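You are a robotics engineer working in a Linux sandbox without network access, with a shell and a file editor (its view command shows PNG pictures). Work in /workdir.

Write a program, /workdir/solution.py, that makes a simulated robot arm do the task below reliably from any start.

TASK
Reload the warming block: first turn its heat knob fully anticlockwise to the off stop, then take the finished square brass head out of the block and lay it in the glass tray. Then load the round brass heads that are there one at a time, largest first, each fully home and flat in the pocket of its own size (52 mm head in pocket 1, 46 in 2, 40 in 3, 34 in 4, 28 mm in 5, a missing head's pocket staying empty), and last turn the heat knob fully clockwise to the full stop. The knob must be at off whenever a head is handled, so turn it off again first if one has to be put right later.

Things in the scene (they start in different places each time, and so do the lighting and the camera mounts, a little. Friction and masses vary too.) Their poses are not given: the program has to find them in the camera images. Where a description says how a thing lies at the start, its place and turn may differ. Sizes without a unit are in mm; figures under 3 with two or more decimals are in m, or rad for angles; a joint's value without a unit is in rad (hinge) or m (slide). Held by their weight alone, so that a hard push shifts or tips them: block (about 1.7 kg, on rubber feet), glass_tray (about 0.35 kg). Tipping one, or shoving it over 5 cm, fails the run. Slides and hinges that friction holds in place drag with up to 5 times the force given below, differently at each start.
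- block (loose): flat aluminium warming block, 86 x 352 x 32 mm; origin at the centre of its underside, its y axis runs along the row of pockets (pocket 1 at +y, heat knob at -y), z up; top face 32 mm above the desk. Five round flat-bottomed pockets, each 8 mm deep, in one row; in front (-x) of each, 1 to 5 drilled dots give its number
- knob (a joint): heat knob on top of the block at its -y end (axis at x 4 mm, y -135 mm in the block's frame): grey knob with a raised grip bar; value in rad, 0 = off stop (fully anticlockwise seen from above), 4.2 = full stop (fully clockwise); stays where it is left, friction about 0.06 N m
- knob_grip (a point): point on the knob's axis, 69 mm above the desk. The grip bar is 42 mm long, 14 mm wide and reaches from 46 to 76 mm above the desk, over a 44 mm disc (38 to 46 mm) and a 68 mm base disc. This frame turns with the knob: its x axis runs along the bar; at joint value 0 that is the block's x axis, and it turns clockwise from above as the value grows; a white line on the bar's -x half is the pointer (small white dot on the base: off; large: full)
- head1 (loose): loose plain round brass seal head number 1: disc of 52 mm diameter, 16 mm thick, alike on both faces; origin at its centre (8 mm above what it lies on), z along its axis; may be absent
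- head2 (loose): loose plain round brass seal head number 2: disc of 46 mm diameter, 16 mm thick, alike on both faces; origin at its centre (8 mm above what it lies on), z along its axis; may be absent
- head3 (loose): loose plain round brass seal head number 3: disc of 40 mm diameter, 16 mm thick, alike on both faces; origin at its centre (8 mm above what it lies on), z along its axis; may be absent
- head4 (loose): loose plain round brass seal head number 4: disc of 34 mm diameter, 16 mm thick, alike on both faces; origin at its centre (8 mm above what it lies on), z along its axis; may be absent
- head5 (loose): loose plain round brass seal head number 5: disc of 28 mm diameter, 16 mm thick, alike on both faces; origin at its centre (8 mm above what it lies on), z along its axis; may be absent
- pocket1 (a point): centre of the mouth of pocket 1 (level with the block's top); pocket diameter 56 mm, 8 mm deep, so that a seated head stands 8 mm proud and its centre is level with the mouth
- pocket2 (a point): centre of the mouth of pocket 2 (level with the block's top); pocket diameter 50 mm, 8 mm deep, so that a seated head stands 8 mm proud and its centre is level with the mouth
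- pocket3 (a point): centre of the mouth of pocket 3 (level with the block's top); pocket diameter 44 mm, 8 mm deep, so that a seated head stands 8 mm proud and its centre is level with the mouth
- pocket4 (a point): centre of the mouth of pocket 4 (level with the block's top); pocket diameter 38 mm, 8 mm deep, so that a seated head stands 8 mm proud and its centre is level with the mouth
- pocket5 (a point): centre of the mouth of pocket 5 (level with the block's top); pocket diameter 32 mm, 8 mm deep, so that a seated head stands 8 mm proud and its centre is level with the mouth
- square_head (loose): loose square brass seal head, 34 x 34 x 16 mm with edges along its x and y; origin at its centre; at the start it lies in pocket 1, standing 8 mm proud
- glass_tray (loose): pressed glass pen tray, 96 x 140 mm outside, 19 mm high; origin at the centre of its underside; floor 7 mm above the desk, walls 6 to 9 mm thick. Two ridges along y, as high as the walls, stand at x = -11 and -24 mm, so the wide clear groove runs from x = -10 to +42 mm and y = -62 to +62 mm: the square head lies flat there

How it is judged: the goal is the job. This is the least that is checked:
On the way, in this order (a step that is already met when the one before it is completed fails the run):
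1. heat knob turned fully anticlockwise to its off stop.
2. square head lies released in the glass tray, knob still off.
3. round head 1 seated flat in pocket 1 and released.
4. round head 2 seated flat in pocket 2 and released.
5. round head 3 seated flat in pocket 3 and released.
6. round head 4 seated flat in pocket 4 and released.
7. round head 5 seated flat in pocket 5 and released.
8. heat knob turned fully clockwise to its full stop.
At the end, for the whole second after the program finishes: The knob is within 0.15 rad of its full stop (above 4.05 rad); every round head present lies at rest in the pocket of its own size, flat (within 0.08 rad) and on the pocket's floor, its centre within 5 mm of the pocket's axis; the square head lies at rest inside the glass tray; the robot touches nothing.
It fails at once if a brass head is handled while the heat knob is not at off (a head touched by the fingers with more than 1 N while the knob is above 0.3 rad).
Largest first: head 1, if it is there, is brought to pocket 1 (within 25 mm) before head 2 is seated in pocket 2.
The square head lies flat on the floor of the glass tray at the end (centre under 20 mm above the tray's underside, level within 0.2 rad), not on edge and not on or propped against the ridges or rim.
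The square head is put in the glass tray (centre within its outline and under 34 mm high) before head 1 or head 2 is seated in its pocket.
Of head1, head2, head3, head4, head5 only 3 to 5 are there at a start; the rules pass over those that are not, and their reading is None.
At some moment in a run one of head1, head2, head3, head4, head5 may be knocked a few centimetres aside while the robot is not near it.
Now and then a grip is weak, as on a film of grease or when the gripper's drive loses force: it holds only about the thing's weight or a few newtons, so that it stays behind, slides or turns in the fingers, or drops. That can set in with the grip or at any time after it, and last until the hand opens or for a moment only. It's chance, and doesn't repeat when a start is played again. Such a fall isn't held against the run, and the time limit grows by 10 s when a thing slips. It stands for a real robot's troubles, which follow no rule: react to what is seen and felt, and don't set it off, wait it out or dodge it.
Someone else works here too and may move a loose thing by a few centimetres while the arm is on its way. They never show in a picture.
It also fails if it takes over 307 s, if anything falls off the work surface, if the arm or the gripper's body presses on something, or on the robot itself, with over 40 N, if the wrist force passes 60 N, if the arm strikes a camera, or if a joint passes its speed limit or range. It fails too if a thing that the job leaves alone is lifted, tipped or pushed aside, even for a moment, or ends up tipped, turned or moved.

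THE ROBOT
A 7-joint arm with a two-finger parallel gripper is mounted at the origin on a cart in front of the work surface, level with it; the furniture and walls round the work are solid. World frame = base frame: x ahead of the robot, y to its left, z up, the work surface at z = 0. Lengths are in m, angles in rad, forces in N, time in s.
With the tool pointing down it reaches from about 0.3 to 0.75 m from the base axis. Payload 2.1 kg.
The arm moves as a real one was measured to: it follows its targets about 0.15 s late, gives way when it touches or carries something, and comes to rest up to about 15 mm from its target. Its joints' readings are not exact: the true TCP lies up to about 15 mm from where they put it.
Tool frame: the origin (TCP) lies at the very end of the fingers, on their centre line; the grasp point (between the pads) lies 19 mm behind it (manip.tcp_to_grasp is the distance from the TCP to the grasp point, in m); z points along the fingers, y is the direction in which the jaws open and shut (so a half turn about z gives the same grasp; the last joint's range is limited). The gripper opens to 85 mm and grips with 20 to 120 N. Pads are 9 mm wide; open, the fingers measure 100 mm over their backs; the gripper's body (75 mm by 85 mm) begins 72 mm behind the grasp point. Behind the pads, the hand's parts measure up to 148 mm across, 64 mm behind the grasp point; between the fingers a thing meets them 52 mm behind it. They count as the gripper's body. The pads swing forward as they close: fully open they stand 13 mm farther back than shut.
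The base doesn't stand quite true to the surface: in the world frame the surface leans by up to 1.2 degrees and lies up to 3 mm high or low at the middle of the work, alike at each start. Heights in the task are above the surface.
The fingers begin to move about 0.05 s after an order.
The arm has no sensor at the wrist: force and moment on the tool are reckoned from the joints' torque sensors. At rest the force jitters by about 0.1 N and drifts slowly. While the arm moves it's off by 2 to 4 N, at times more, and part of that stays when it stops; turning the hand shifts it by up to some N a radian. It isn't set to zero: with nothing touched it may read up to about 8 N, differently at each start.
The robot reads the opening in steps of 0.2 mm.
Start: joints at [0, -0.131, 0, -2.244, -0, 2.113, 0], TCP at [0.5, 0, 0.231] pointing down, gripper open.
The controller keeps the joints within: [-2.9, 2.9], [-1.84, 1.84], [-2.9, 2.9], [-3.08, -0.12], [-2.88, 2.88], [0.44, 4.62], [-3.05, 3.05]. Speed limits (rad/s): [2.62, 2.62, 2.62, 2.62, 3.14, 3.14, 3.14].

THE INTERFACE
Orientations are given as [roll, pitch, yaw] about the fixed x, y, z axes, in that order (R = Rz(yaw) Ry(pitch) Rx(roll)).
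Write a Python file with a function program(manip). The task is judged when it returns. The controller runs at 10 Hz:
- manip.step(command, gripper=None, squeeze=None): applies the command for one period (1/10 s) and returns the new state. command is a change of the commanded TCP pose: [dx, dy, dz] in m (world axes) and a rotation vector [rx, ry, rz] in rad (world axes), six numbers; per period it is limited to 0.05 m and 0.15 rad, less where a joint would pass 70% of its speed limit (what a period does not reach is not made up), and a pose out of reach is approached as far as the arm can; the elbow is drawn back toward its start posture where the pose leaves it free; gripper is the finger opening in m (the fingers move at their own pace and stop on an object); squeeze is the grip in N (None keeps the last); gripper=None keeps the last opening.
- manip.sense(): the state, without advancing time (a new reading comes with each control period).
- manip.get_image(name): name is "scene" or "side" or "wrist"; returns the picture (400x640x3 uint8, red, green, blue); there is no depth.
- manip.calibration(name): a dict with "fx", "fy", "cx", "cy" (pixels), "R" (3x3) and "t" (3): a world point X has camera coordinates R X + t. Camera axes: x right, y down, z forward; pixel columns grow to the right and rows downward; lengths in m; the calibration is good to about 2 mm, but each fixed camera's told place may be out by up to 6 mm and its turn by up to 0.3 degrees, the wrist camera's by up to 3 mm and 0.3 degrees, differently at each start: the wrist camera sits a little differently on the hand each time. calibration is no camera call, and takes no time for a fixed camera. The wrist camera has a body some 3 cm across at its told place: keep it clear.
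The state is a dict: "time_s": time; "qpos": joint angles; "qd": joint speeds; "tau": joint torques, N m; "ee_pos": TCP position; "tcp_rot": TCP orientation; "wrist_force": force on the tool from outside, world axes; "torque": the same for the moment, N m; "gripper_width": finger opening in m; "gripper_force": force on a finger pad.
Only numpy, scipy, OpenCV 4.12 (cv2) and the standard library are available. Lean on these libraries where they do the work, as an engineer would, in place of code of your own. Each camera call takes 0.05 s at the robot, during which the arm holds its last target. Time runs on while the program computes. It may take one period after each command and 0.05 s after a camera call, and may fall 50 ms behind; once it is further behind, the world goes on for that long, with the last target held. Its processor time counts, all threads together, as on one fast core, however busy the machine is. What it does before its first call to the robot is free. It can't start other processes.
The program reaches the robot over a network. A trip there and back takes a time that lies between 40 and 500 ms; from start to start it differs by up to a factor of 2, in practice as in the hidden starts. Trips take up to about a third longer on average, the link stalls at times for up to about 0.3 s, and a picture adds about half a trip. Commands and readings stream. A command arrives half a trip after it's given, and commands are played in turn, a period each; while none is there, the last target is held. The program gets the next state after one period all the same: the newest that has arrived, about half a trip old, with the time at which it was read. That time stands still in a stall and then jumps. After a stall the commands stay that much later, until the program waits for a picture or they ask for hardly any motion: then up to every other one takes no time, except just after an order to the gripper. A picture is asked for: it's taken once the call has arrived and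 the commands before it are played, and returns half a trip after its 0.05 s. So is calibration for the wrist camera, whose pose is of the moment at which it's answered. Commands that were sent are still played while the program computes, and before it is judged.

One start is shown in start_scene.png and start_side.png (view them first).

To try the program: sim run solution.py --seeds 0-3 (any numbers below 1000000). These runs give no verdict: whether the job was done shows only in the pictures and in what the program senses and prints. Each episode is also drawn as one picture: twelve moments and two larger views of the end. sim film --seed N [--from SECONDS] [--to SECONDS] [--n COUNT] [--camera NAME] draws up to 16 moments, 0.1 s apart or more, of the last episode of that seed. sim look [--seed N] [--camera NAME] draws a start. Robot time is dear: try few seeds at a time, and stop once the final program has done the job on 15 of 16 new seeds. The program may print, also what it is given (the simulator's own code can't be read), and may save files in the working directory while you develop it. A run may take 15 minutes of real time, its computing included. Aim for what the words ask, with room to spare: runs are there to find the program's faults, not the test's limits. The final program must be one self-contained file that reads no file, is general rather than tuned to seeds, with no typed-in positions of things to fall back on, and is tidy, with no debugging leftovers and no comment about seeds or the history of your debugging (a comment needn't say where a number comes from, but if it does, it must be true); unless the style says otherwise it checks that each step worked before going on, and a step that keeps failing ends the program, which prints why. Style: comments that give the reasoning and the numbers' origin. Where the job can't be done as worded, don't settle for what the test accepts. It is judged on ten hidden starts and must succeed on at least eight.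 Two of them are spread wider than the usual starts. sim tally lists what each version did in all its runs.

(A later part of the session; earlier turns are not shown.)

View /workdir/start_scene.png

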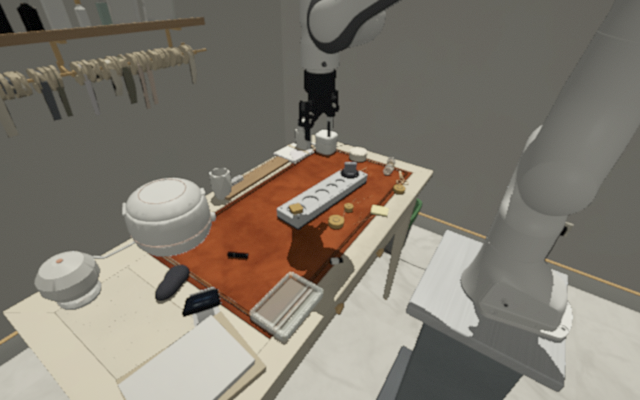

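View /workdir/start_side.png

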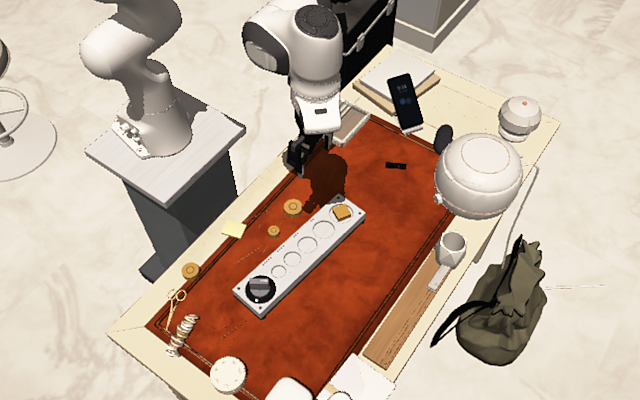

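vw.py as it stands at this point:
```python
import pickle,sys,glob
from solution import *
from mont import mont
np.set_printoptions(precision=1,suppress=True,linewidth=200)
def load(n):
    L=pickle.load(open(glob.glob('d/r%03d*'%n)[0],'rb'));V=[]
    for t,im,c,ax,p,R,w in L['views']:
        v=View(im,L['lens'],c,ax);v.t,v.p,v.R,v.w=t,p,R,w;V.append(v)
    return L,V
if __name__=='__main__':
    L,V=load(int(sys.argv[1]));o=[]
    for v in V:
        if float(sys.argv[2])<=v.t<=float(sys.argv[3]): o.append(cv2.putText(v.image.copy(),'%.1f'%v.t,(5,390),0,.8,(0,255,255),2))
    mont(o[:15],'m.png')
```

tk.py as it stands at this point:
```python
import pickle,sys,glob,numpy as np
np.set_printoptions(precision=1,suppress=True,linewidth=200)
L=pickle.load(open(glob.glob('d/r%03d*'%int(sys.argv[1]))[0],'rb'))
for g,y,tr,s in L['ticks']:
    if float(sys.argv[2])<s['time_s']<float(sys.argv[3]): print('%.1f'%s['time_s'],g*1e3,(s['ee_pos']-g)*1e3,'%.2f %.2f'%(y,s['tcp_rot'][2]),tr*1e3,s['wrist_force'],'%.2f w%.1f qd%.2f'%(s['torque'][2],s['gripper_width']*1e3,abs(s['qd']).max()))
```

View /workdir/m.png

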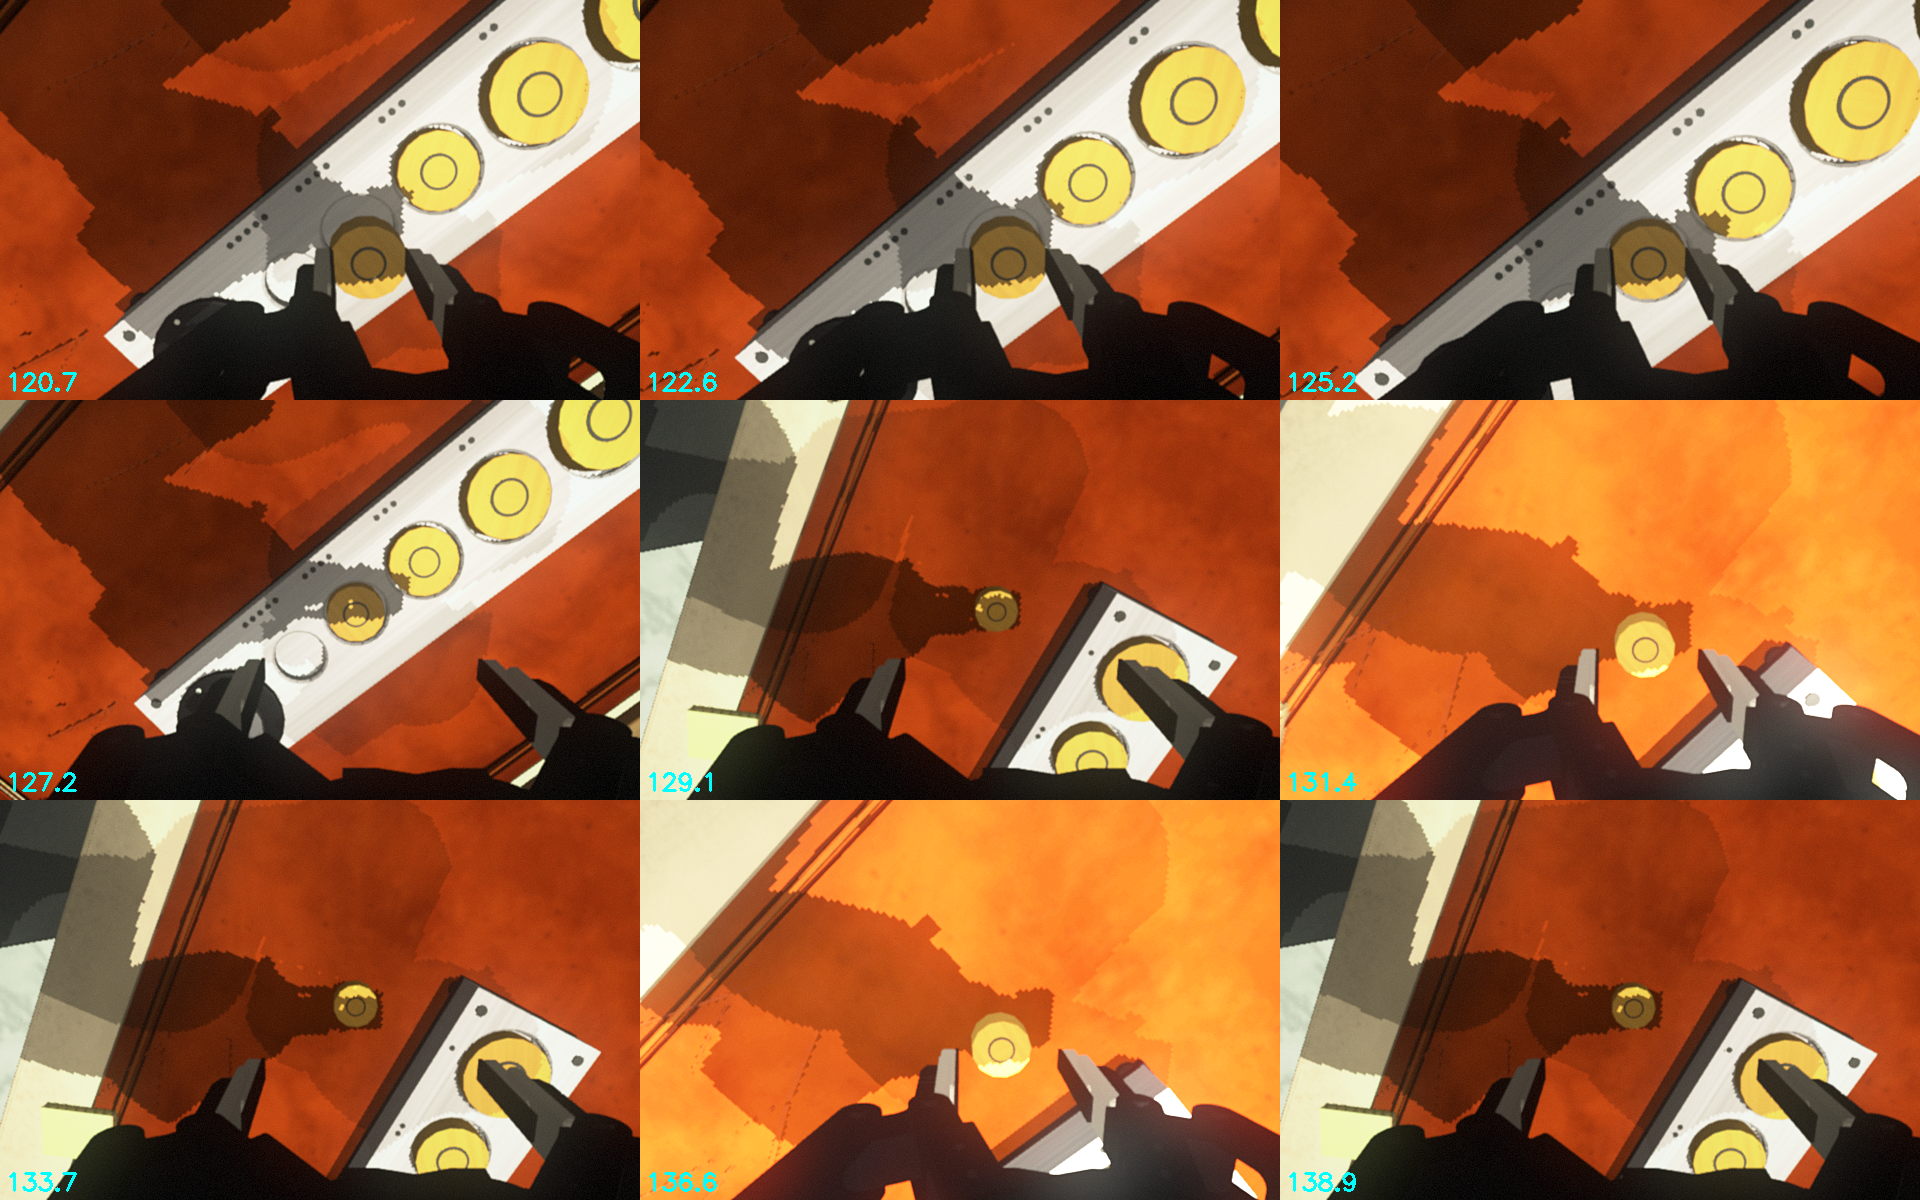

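```bash
cd /workdir && python3 vw.py 4 80 100; python3 tk.py 7 16 22; python3 tk.py 7 144 150
```

View /workdir/m.png

```text
16.1 [ 565.6 -164.2   75.3] [-0.8  0.6  7.6] -1.21 -1.21 [0.5 2.3 2.4] [ 8.4 -5.7 -1. ] 2.03 w66.0 qd0.09
16.2 [ 565.6 -164.2   72.3] [-0.9  1.   7. ] -1.21 -1.21 [0.6 2.2 2.4] [ 8.2 -5.8 -1.3] 1.99 w66.0 qd0.08
16.3 [ 565.6 -164.2   70. ] [-0.7  1.1  6.3] -1.21 -1.21 [0.8 2.1 2.4] [ 7.3 -6.  -0.1] 1.79 w66.0 qd0.07
16.4 [ 565.6 -164.2   68.4] [-0.4  1.   4.5] -1.21 -1.21 [0.9 2.  2.4] [ 8.1 -6.1 -2.1] 1.92 w66.0 qd0.06
16.5 [ 565.6 -164.2   67.8] [-0.2  0.8  2.4] -1.21 -1.21 [0.9 1.8 2.4] [ 6.9 -5.2 -2. ] 1.69 w66.0 qd0.05
16.6 [ 565.6 -164.2   67.8] [-0.1  0.7  0.6] -1.21 -1.21 [0.9 1.7 2.4] [ 7.8 -5.5 -1.6] 1.89 w66.0 qd0.04
16.7 [ 565.6 -164.2   67.8] [ 0.1  0.7 -0.3] -1.21 -1.21 [0.9 1.6 2.6] [ 9.  -5.5 -1. ] 2.13 w66.0 qd0.03
16.8 [ 565.6 -164.2   67.8] [ 0.2  0.8 -0.3] -1.21 -1.21 [0.9 1.6 2.7] [ 9.8 -5.7 -0.4] 2.31 w66.0 qd0.03
16.9 [ 565.6 -164.2   67.8] [ 0.3  0.9 -0.3] -1.21 -1.21 [0.9 1.6 2.7] [ 9.1 -5.8 -0.8] 2.18 w66.0 qd0.03
17.0 [ 565.6 -164.2   67.8] [ 0.4  0.9 -0.4] -1.21 -1.21 [0.9 1.6 2.7] [ 8.5 -5.6 -0.7] 2.03 w56.3 qd0.01
17.1 [ 565.6 -164.2   67.8] [ 0.4  1.  -0.4] -1.21 -1.21 [0.9 1.6 2.7] [ 8.3 -5.2  0.1] 2.01 w40.1 qd0.00
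17.2 [ 565.6 -164.2   67.8] [ 0.5  1.3 -0.4] -1.21 -1.21 [0.9 1.6 2.7] [ 7.7 -5.3 -0.3] 1.88 w25.1 qd0.01
17.3 [ 565.6 -164.2   67.8] [ 1.2  1.8 -0.1] -1.21 -1.21 [0.9 1.6 2.7] [ 4.6 -7.2  2.8] 1.71 w10.8 qd0.02
17.4 [ 565.6 -164.2   67.8] [1.2 1.6 0.1] -1.21 -1.21 [0.9 1.6 2.7] [ 5.4 -4.6  1.8] 1.84 w10.1 qd0.02
17.5 [ 565.6 -164.2   67.8] [1.2 1.6 0.1] -1.21 -1.21 [0.9 1.6 2.7] [ 4.8 -4.4  2.8] 1.77 w10.1 qd0.02
17.6 [ 565.6 -164.2   67.8] [1.2 1.6 0. ] -1.21 -1.21 [0.9 1.6 2.7] [ 4.4 -4.4  3.4] 1.77 w10.1 qd0.02
17.7 [ 565.6 -164.2   67.8] [1.2 1.6 0. ] -1.20 -1.21 [0.9 1.6 2.7] [ 4.6 -4.6  3.7] 1.77 w10.1 qd0.02
17.8 [ 565.6 -164.2   67.8] [1.2 1.6 0. ] -1.15 -1.21 [0.9 1.6 2.7] [ 4.6 -4.8  3.7] 1.82 w10.1 qd0.03
17.9 [ 565.6 -164.2   67.8] [1.2 1.6 0. ] -1.09 -1.20 [0.9 1.6 2.7] [ 4.2 -5.2  3.5] 1.58 w10.1 qd0.06
18.0 [ 565.6 -164.2   67.8] [1.2 1.6 0. ] -1.01 -1.19 [0.9 1.6 2.7] [ 5.6 -6.   3.4] 1.73 w10.1 qd0.27
18.1 [ 565.6 -164.2   67.8] [1.1 1.5 0. ] -0.91 -1.14 [0.9 1.6 2.7] [ 3.5 -6.5  3.3] 1.44 w10.1 qd0.56
18.2 [ 565.6 -164.2   67.8] [1.1 1.4 0.1] -0.79 -1.07 [0.9 1.6 2.7] [ 2.4 -4.5  3.2] 1.34 w10.1 qd0.76
18.3 [ 565.6 -164.2   67.8] [0.9 1.3 0.1] -0.67 -0.98 [0.9 1.6 2.7] [ 2.3 -3.8  2.5] 1.26 w10.1 qd0.92
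18.4 [ 565.6 -164.2   67.8] [0.7 1.1 0. ] -0.55 -0.88 [0.9 1.6 2.7] [ 1.  -3.3  4.3] 0.89 w10.1 qd1.03
18.5 [ 565.6 -164.2   67.8] [0.5 0.9 0. ] -0.43 -0.78 [0.9 1.6 2.7] [ 1.3 -4.6  2.8] 0.71 w10.1 qd1.10
18.6 [ 565.6 -164.2   67.8] [0.3 0.7 0. ] -0.31 -0.67 [0.9 1.6 2.7] [ 0.3 -4.9  3.8] 0.36 w10.1 qd1.15
18.7 [ 565.6 -164.2   67.8] [0.1 0.4 0. ] -0.31 -0.53 [0.9 1.6 2.7] [-0.8 -5.1  3.9] -0.10 w10.1 qd1.15
18.8 [ 565.6 -164.2   67.8] [-0.1  0.9 -0.3] -0.31 -0.42 [0.9 1.6 2.7] [ 4.3 -5.  -0.7] -0.01 w20.9 qd0.82
18.9 [ 565.6 -164.2   67.8] [ 0.3  2.3 -0.2] -0.31 -0.37 [0.9 1.6 2.7] [ 4.4 -5.  -0.7] -0.14 w36.0 qd0.30
19.0 [ 565.6 -164.2   67.8] [ 0.6  3.2 -0.2] -0.31 -0.34 [0.9 1.6 2.7] [ 4.8 -4.6 -1.7] -0.01 w51.0 qd0.11
19.1 [ 565.6 -164.2   67.8] [ 0.6  3.2 -0.2] -0.31 -0.34 [0.9 1.6 2.7] [ 3.8 -5.3 -2.4] -0.29 w65.3 qd0.05
19.2 [ 565.6 -164.2   67.8] [ 0.6  3.2 -0.2] -0.31 -0.33 [0.9 1.6 2.7] [ 3.5 -5.1 -2.3] -0.36 w66.0 qd0.02
19.3 [ 565.6 -164.2   67.8] [ 0.6  3.2 -0.2] -0.31 -0.33 [0.9 1.6 2.7] [ 3.5 -4.7 -1.6] -0.26 w66.0 qd0.01
19.4 [ 565.6 -164.2   67.8] [ 0.6  3.2 -0.2] -0.31 -0.33 [0.9 1.6 2.7] [ 3.8 -4.8 -1.7] -0.21 w66.0 qd0.01
19.5 [ 565.6 -164.2   70.3] [ 0.6  3.2 -2.6] -0.31 -0.33 [0.9 1.1 2.7] [ 3.8 -5.  -1.9] -0.26 w66.0 qd0.00
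19.6 [ 565.6 -164.2   76.7] [ 0.6  3.2 -9. ] -0.31 -0.33 [0.8 0.7 2.7] [ 3.9 -5.  -2.1] -0.18 w75.6 qd0.01
19.7 [ 565.6 -164.2   85.3] [  1.3   2.9 -16.3] -0.31 -0.33 [0.7 0.3 2.7] [ 4.4 -3.6 -2. ] 0.12 w84.9 qd0.04
19.8 [ 565.6 -164.2   94.8] [  3.5   1.5 -20.7] -0.31 -0.33 [0.7 0.3 2.7] [ 4.3 -4.1 -1.9] -0.03 w84.9 qd0.10
19.9 [ 565.6 -164.2  103.5] [  5.    0.1 -20.8] -0.31 -0.32 [0.7 0.3 2.7] [ 5.  -4.4 -1.7] 0.09 w84.9 qd0.21
20.0 [ 565.6 -164.2  109.8] [  5.8  -0.6 -16.5] -0.31 -0.32 [0.7 0.3 2.7] [ 4.5 -6.1 -1.1] -0.34 w84.9 qd0.24
20.1 [ 565.6 -164.2  112.3] [ 5.7 -1.  -9.4] -0.31 -0.31 [0.7 0.3 2.7] [ 4.5 -4.7 -1.1] -0.07 w84.9 qd0.21
20.2 [ 565.9 -163.3  112.9] [ 4.4 -2.  -2. ] -0.29 -0.31 [0.2 0.4 2.7] [ 2.9 -4.9 -0.6] -0.38 w84.9 qd0.13
20.3 [ 566.8 -160.9  114.6] [ 2.6 -4.3  0.5] -0.25 -0.31 [-0.3  0.4  2.7] [ 3.8 -5.2 -0.9] -0.28 w84.9 qd0.07
20.4 [ 568.1 -157.6  117. ] [ 0.6 -7.4 -1.2] -0.18 -0.30 [-0.8  0.4  2.7] [ 3.6 -4.7 -1.1] -0.29 w84.9 qd0.24
20.5 [ 569.5 -153.7  119.8] [ -1.  -10.9  -4. ] -0.10 -0.27 [-0.8  0.4  2.7] [ 4.5 -3.7 -1.9] 0.03 w84.9 qd0.41
20.6 [ 570.9 -149.9  122.5] [ -1.7 -11.8  -6. ] -0.03 -0.21 [-0.8  0.4  2.7] [ 2.6 -5.  -0.6] -0.55 w84.9 qd0.55
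20.7 [ 572.2 -146.5  124.9] [ -1.3 -10.2  -6.1] 0.04 -0.14 [-0.8  0.4  2.7] [ 3.  -5.2 -1.8] -0.60 w84.9 qd0.62
20.8 [ 573.1 -144.1  126.6] [-0.4 -8.  -4.6] 0.09 -0.07 [-0.8  0.4  2.7] [ 4.  -4.7 -0.9] -0.57 w84.9 qd0.63
20.9 [ 573.4 -143.2  127.3] [ 0.6 -4.7 -1.8] 0.11 -0.00 [-0.8  0.4  2.7] [ 2.8 -5.1 -1.3] -0.85 w84.9 qd0.55
21.0 [ 573.4 -143.2  127.3] [ 1.2 -2.5  0.2] 0.11 0.05 [-1.2  0.4  2.7] [ 3.3 -5.  -1.2] -0.87 w84.9 qd0.40
21.1 [ 573.4 -143.2  127.3] [ 1.3 -1.4  1.1] 0.11 0.08 [-1.6  0.4  2.4] [ 1.9 -4.7 -1.8] -0.91 w84.9 qd0.20
21.2 [ 573.4 -143.2  127.3] [ 1.  -1.2  1. ] 0.11 0.10 [-1.8  0.5  2.2] [ 2.4 -4.6 -1.4] -0.81 w84.9 qd0.08
21.3 [ 573.4 -143.2  127.3] [ 0.7 -1.2  0.9] 0.11 0.10 [-1.9  0.7  2. ] [ 2.8 -5.3 -1. ] -0.93 w84.9 qd0.03
21.5 [ 573.2 -143.9  126.5] [1.1 0.2 1.6] 0.09 0.10 [-2.   0.8  1.9] [ 1.6 -5.8 -0.9] -1.16 w84.9 qd0.01
21.6 [ 572.5 -145.5  124.5] [1.8 2.1 3.7] 0.04 0.11 [-2.1  0.8  1.8] [ 2.1 -5.2 -1.6] -1.04 w72.8 qd0.00
21.7 [ 571.5 -147.9  121.5] [2.7 4.  6.6] -0.03 0.10 [-2.2  0.8  1.8] [ 2.3 -5.3 -2.5] -1.02 w66.0 qd0.22
21.9 [ 570.3 -150.9  117.9] [2.2 5.1 9.2] -0.11 0.06 [-2.2  0.8  1.8] [ 1.8 -4.4 -1.2] -0.85 w66.0 qd0.43
21.9 [ 569.  -154.1  113.9] [0.5 6.  9.9] -0.20 0.00 [-2.2  0.8  1.8] [ 2.2 -5.2 -0.7] -0.96 w66.0 qd0.61
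144.1 [ 564.6 -164.9   67.4] [ 0.3 -0.   0.6] 0.10 0.10 [1.  2.2 3.2] [ 1.8 -5.5 -1.3] -1.09 w66.0 qd0.01
144.2 [ 564.6 -164.9   67.4] [0.4 0.  0.6] 0.10 0.10 [1.  2.2 3.2] [ 1.4 -5.5 -0.8] -1.13 w66.0 qd0.00
144.3 [ 564.6 -164.9   67.4] [0.5 0.  0.6] 0.10 0.10 [1.  2.2 3.2] [ 1.2 -5.8 -1. ] -1.18 w66.0 qd0.00
144.4 [ 564.6 -164.9   67.4] [0.5 0.1 0.6] 0.10 0.10 [1.  2.2 3.2] [ 1.4 -5.9 -1. ] -1.16 w55.0 qd0.00
144.5 [ 564.6 -164.9   67.4] [0.6 0.2 0.6] 0.10 0.11 [1.  2.2 3.2] [ 1.3 -6.  -1. ] -1.21 w42.6 qd0.00
144.6 [ 564.6 -164.9   67.4] [0.6 0.5 0.6] 0.10 0.11 [1.  2.2 3.2] [ 1.2 -5.6 -1.4] -1.19 w25.1 qd0.00
144.7 [ 564.6 -164.9   67.4] [ 0.8 -0.4  0.9] 0.10 0.11 [1.  2.2 3.2] [ 1.1 -2.2  2.5] -0.86 w10.8 qd0.03
144.8 [ 564.6 -164.9   67.4] [ 0.9 -0.2  1.1] 0.10 0.11 [1.  2.2 3.2] [ 0.6 -5.8  0.2] -1.01 w9.9 qd0.01
144.9 [ 564.6 -164.9   67.4] [ 0.9 -0.2  1.1] 0.10 0.11 [1.  2.2 3.2] [ 0.1 -5.6  0.3] -1.05 w9.9 qd0.00
145.0 [ 564.6 -164.9   67.4] [ 0.9 -0.2  1.2] 0.10 0.11 [1.  2.2 3.2] [ 0.3 -5.6  0.8] -0.99 w9.9 qd0.00
145.1 [ 564.6 -164.9   67.4] [ 0.9 -0.2  1.1] 0.10 0.11 [1.  2.2 3.2] [ 0.2 -5.3  0.5] -0.96 w9.9 qd0.00
145.2 [ 564.6 -164.9   67.4] [ 0.9 -0.2  1.1] 0.07 0.11 [1.  2.2 3.2] [ 0.2 -5.4  0.6] -0.99 w9.9 qd0.00
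145.3 [ 564.6 -164.9   67.4] [ 0.9 -0.2  1.1] 0.03 0.11 [1.  2.2 3.2] [ 0.2 -5.5  0.6] -0.99 w9.9 qd0.01
145.4 [ 564.6 -164.9   67.4] [ 0.9 -0.2  1.1] -0.02 0.10 [1.  2.2 3.2] [-0.5 -5.6  0.4] -0.93 w9.9 qd0.16
145.5 [ 564.6 -164.9   67.4] [ 0.9 -0.2  1.1] -0.08 0.07 [1.  2.2 3.2] [-0.6 -6.1  0.8] -0.89 w9.9 qd0.31
145.6 [ 564.6 -164.9   67.4] [ 0.9 -0.2  1.1] -0.16 0.04 [1.  2.2 3.2] [-0.7 -4.  -0.3] -0.55 w9.9 qd0.47
145.7 [ 564.6 -164.9   67.4] [ 0.9 -0.1  1.1] -0.24 -0.02 [1.  2.2 3.2] [-0.4 -4.   0.8] -0.47 w9.9 qd0.61
145.8 [ 564.6 -164.9   67.4] [1.  0.1 1.1] -0.34 -0.09 [1.  2.2 3.2] [ 0.7 -4.   0.8] -0.30 w9.9 qd0.73
145.9 [ 564.6 -164.9   67.4] [1.  0.2 1.1] -0.44 -0.16 [1.  2.2 3.2] [ 1.4 -3.3  0.3] -0.06 w9.9 qd0.81
146.0 [ 564.6 -164.9   67.4] [1.  0.5 1.2] -0.55 -0.25 [1.  2.2 3.2] [ 1.4 -3.9 -0.8] -0.18 w9.9 qd0.90
146.1 [ 564.6 -164.9   67.4] [1.  0.7 1.2] -0.66 -0.35 [1.  2.2 3.2] [ 3.9 -4.  -2.6] 0.21 w9.9 qd0.97
146.2 [ 564.6 -164.9   67.4] [1.  0.9 1.2] -0.78 -0.46 [1.  2.2 3.2] [ 5.  -3.3 -3.7] 0.51 w9.9 qd1.04
146.3 [ 564.6 -164.9   67.4] [1.1 1.1 1.2] -0.78 -0.57 [1.  2.2 3.2] [ 7.  -4.7 -3.6] 0.72 w9.9 qd1.09
146.4 [ 564.6 -164.9   67.4] [0.8 1.  0.6] -0.78 -0.67 [1.  2.2 3.2] [ 4.9 -5.4 -1.1] 0.51 w19.7 qd0.85
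146.5 [ 564.6 -164.9   67.4] [0.6 0.4 0.7] -0.78 -0.72 [1.  2.2 3.2] [ 5.8 -4.2 -1.5] 0.74 w36.0 qd0.30
146.6 [ 564.6 -164.9   67.4] [0.6 0.  0.7] -0.78 -0.74 [1.  2.2 3.2] [ 5.  -4.5 -1.4] 0.64 w50.8 qd0.12
146.7 [ 564.6 -164.9   67.4] [0.5 0.  0.7] -0.78 -0.75 [1.  2.2 3.2] [ 5.5 -4.9 -0.3] 0.77 w65.3 qd0.05
146.8 [ 564.6 -164.9   67.4] [0.5 0.  0.7] -0.78 -0.76 [1.  2.2 3.2] [ 5.5 -4.7 -1.7] 0.79 w66.0 qd0.02
146.9 [ 564.6 -164.9   67.4] [0.5 0.  0.7] -0.78 -0.76 [1.  2.2 3.2] [ 5.9 -4.8 -1.8] 0.83 w66.0 qd0.01
147.0 [ 564.6 -164.9   67.4] [0.5 0.  0.7] -0.78 -0.76 [1.  2.2 3.2] [ 6.  -4.9 -1.6] 0.84 w66.0 qd0.01
147.1 [ 564.6 -164.9   69.9] [ 0.5  0.  -1.7] -0.78 -0.76 [0.9 2.2 3.1] [ 5.8 -5.  -1.4] 0.83 w66.0 qd0.01
147.2 [ 564.6 -164.9   76.2] [ 0.5  0.  -8.1] -0.78 -0.76 [0.9 2.2 3.1] [ 5.9 -4.8 -1. ] 0.88 w76.9 qd0.01
147.3 [ 564.6 -164.9   84.9] [  1.   -0.1 -15.8] -0.78 -0.76 [0.8 2.1 3.1] [ 5.8 -4.4 -1.7] 0.88 w84.9 qd0.04
147.4 [ 564.6 -164.9   94.4] [  2.5  -0.3 -21.2] -0.78 -0.76 [0.8 2.1 3.1] [ 5.6 -4.4 -0.9] 0.82 w84.9 qd0.10
147.5 [ 564.6 -164.9  103. ] [  4.3  -0.3 -20.8] -0.78 -0.77 [0.8 2.1 3.1] [ 7.3 -3.3 -1.9] 1.22 w84.9 qd0.21
147.6 [ 564.6 -164.9  109.4] [  5.4   0.1 -16.2] -0.78 -0.77 [0.8 2.1 3.1] [ 6.5 -4.3 -1.3] 1.02 w84.9 qd0.24
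147.7 [ 564.6 -164.9  111.8] [ 5.5  0.6 -9. ] -0.78 -0.78 [0.8 2.1 3.1] [ 6.7 -3.2 -1.6] 1.13 w84.9 qd0.21
147.8 [ 564.8 -164.5  112.1] [ 4.6  0.8 -0.7] -0.76 -0.78 [0.3 2.1 3.1] [ 5.6 -4.5 -1. ] 0.78 w84.9 qd0.13
147.9 [ 565.2 -163.4  112.9] [3.3 0.  2.2] -0.72 -0.78 [-0.3  1.9  3.1] [ 4.9 -4.4 -0.4] 0.67 w84.9 qd0.06
148.0 [ 565.8 -161.7  114.2] [ 1.9 -1.9  1.4] -0.64 -0.77 [-0.8  1.9  3.1] [ 5.6 -4.2 -0.8] 0.85 w84.9 qd0.21
148.1 [ 566.6 -159.5  115.7] [ 0.9 -3.5 -0.4] -0.55 -0.73 [-1.2  1.9  3.1] [ 5.4 -4.  -0.8] 0.77 w84.9 qd0.46
148.2 [ 567.6 -157.1  117.5] [ 0.4 -4.2 -2.2] -0.45 -0.67 [-1.5  1.9  3.1] [ 6.1 -5.  -0.9] 0.79 w84.9 qd0.66
148.3 [ 568.5 -154.5  119.3] [ 0.2 -4.2 -3.6] -0.34 -0.60 [-1.5  1.9  3.1] [ 5.3 -4.3 -1.8] 0.53 w84.9 qd0.81
148.4 [ 569.5 -151.9  121.2] [ 0.1 -3.2 -3.8] -0.23 -0.50 [-1.5  1.9  3.1] [ 4.3 -4.6 -0.9] 0.11 w84.9 qd0.93
148.5 [ 570.4 -149.4  122.9] [ 0.1 -2.4 -3.4] -0.13 -0.40 [-1.5  1.9  3.1] [ 5.2 -5.3 -1.4] 0.03 w84.9 qd1.00
148.6 [ 571.2 -147.3  124.5] [ 0.1 -1.6 -2.9] -0.03 -0.30 [-1.5  1.9  3.1] [ 3.9 -5.9 -1.7] -0.41 w84.9 qd1.00
148.7 [ 571.9 -145.6  125.7] [ 0.2 -0.6 -2.3] 0.04 -0.21 [-1.5  1.9  3.1] [ 3.1 -6.4 -0.6] -0.81 w84.9 qd0.96
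148.8 [ 572.3 -144.4  126.5] [ 0.8  1.3 -1.2] 0.09 -0.10 [-1.9  1.9  3.1] [ 2.  -5.1 -2. ] -0.81 w84.9 qd0.83
148.9 [ 572.5 -144.   126.8] [ 1.2  2.8 -0.4] 0.10 -0.02 [-2.2  1.9  3.1] [ 3.4 -4.4 -1.6] -0.61 w84.9 qd0.68
149.0 [ 572.5 -144.   126.8] [1.2 4.3 0.4] 0.10 0.04 [-2.5  1.9  2.8] [ 2.3 -5.5 -1.3] -0.92 w84.9 qd0.43
149.1 [ 572.5 -144.   126.8] [1.1 4.7 0.9] 0.10 0.07 [-2.8  1.4  2.6] [ 1.9 -4.7 -0.2] -0.89 w84.9 qd0.21
149.2 [ 572.5 -144.   126.8] [0.9 4.6 0.9] 0.10 0.09 [-2.9  0.9  2.5] [ 2.2 -4.6 -1.2] -0.89 w84.9 qd0.09
149.3 [ 572.5 -144.   126.8] [0.7 3.8 0.9] 0.10 0.09 [-3.1  0.4  2.4] [ 1.3 -4.4 -2.6] -0.86 w84.9 qd0.05
149.4 [ 572.5 -144.   126.8] [0.4 2.8 0.9] 0.10 0.09 [-3.1 -0.1  2.2] [ 2.  -3.7 -2.9] -0.65 w84.9 qd0.03
149.5 [ 572.5 -144.   126.8] [0.3 2.2 0.9] 0.10 0.10 [-3.2 -0.5  2.1] [ 2.2 -5.  -2.2] -0.93 w84.9 qd0.01
149.7 [ 572.3 -144.5  126.2] [0.4 2.6 1.5] 0.09 0.10 [-3.2 -0.8  2. ] [ 2.3 -5.  -1.7] -0.88 w84.9 qd0.00
149.8 [ 571.7 -145.9  124.5] [1.  4.  3.2] 0.04 0.10 [-3.3 -1.   1.9] [ 2.9 -4.9 -1.6] -0.86 w74.1 qd0.00
149.9 [ 571.  -147.9  122. ] [1.7 5.9 5.7] -0.02 0.08 [-3.3 -1.   1.9] [ 2.8 -4.  -1.4] -0.67 w66.0 qd0.23
```

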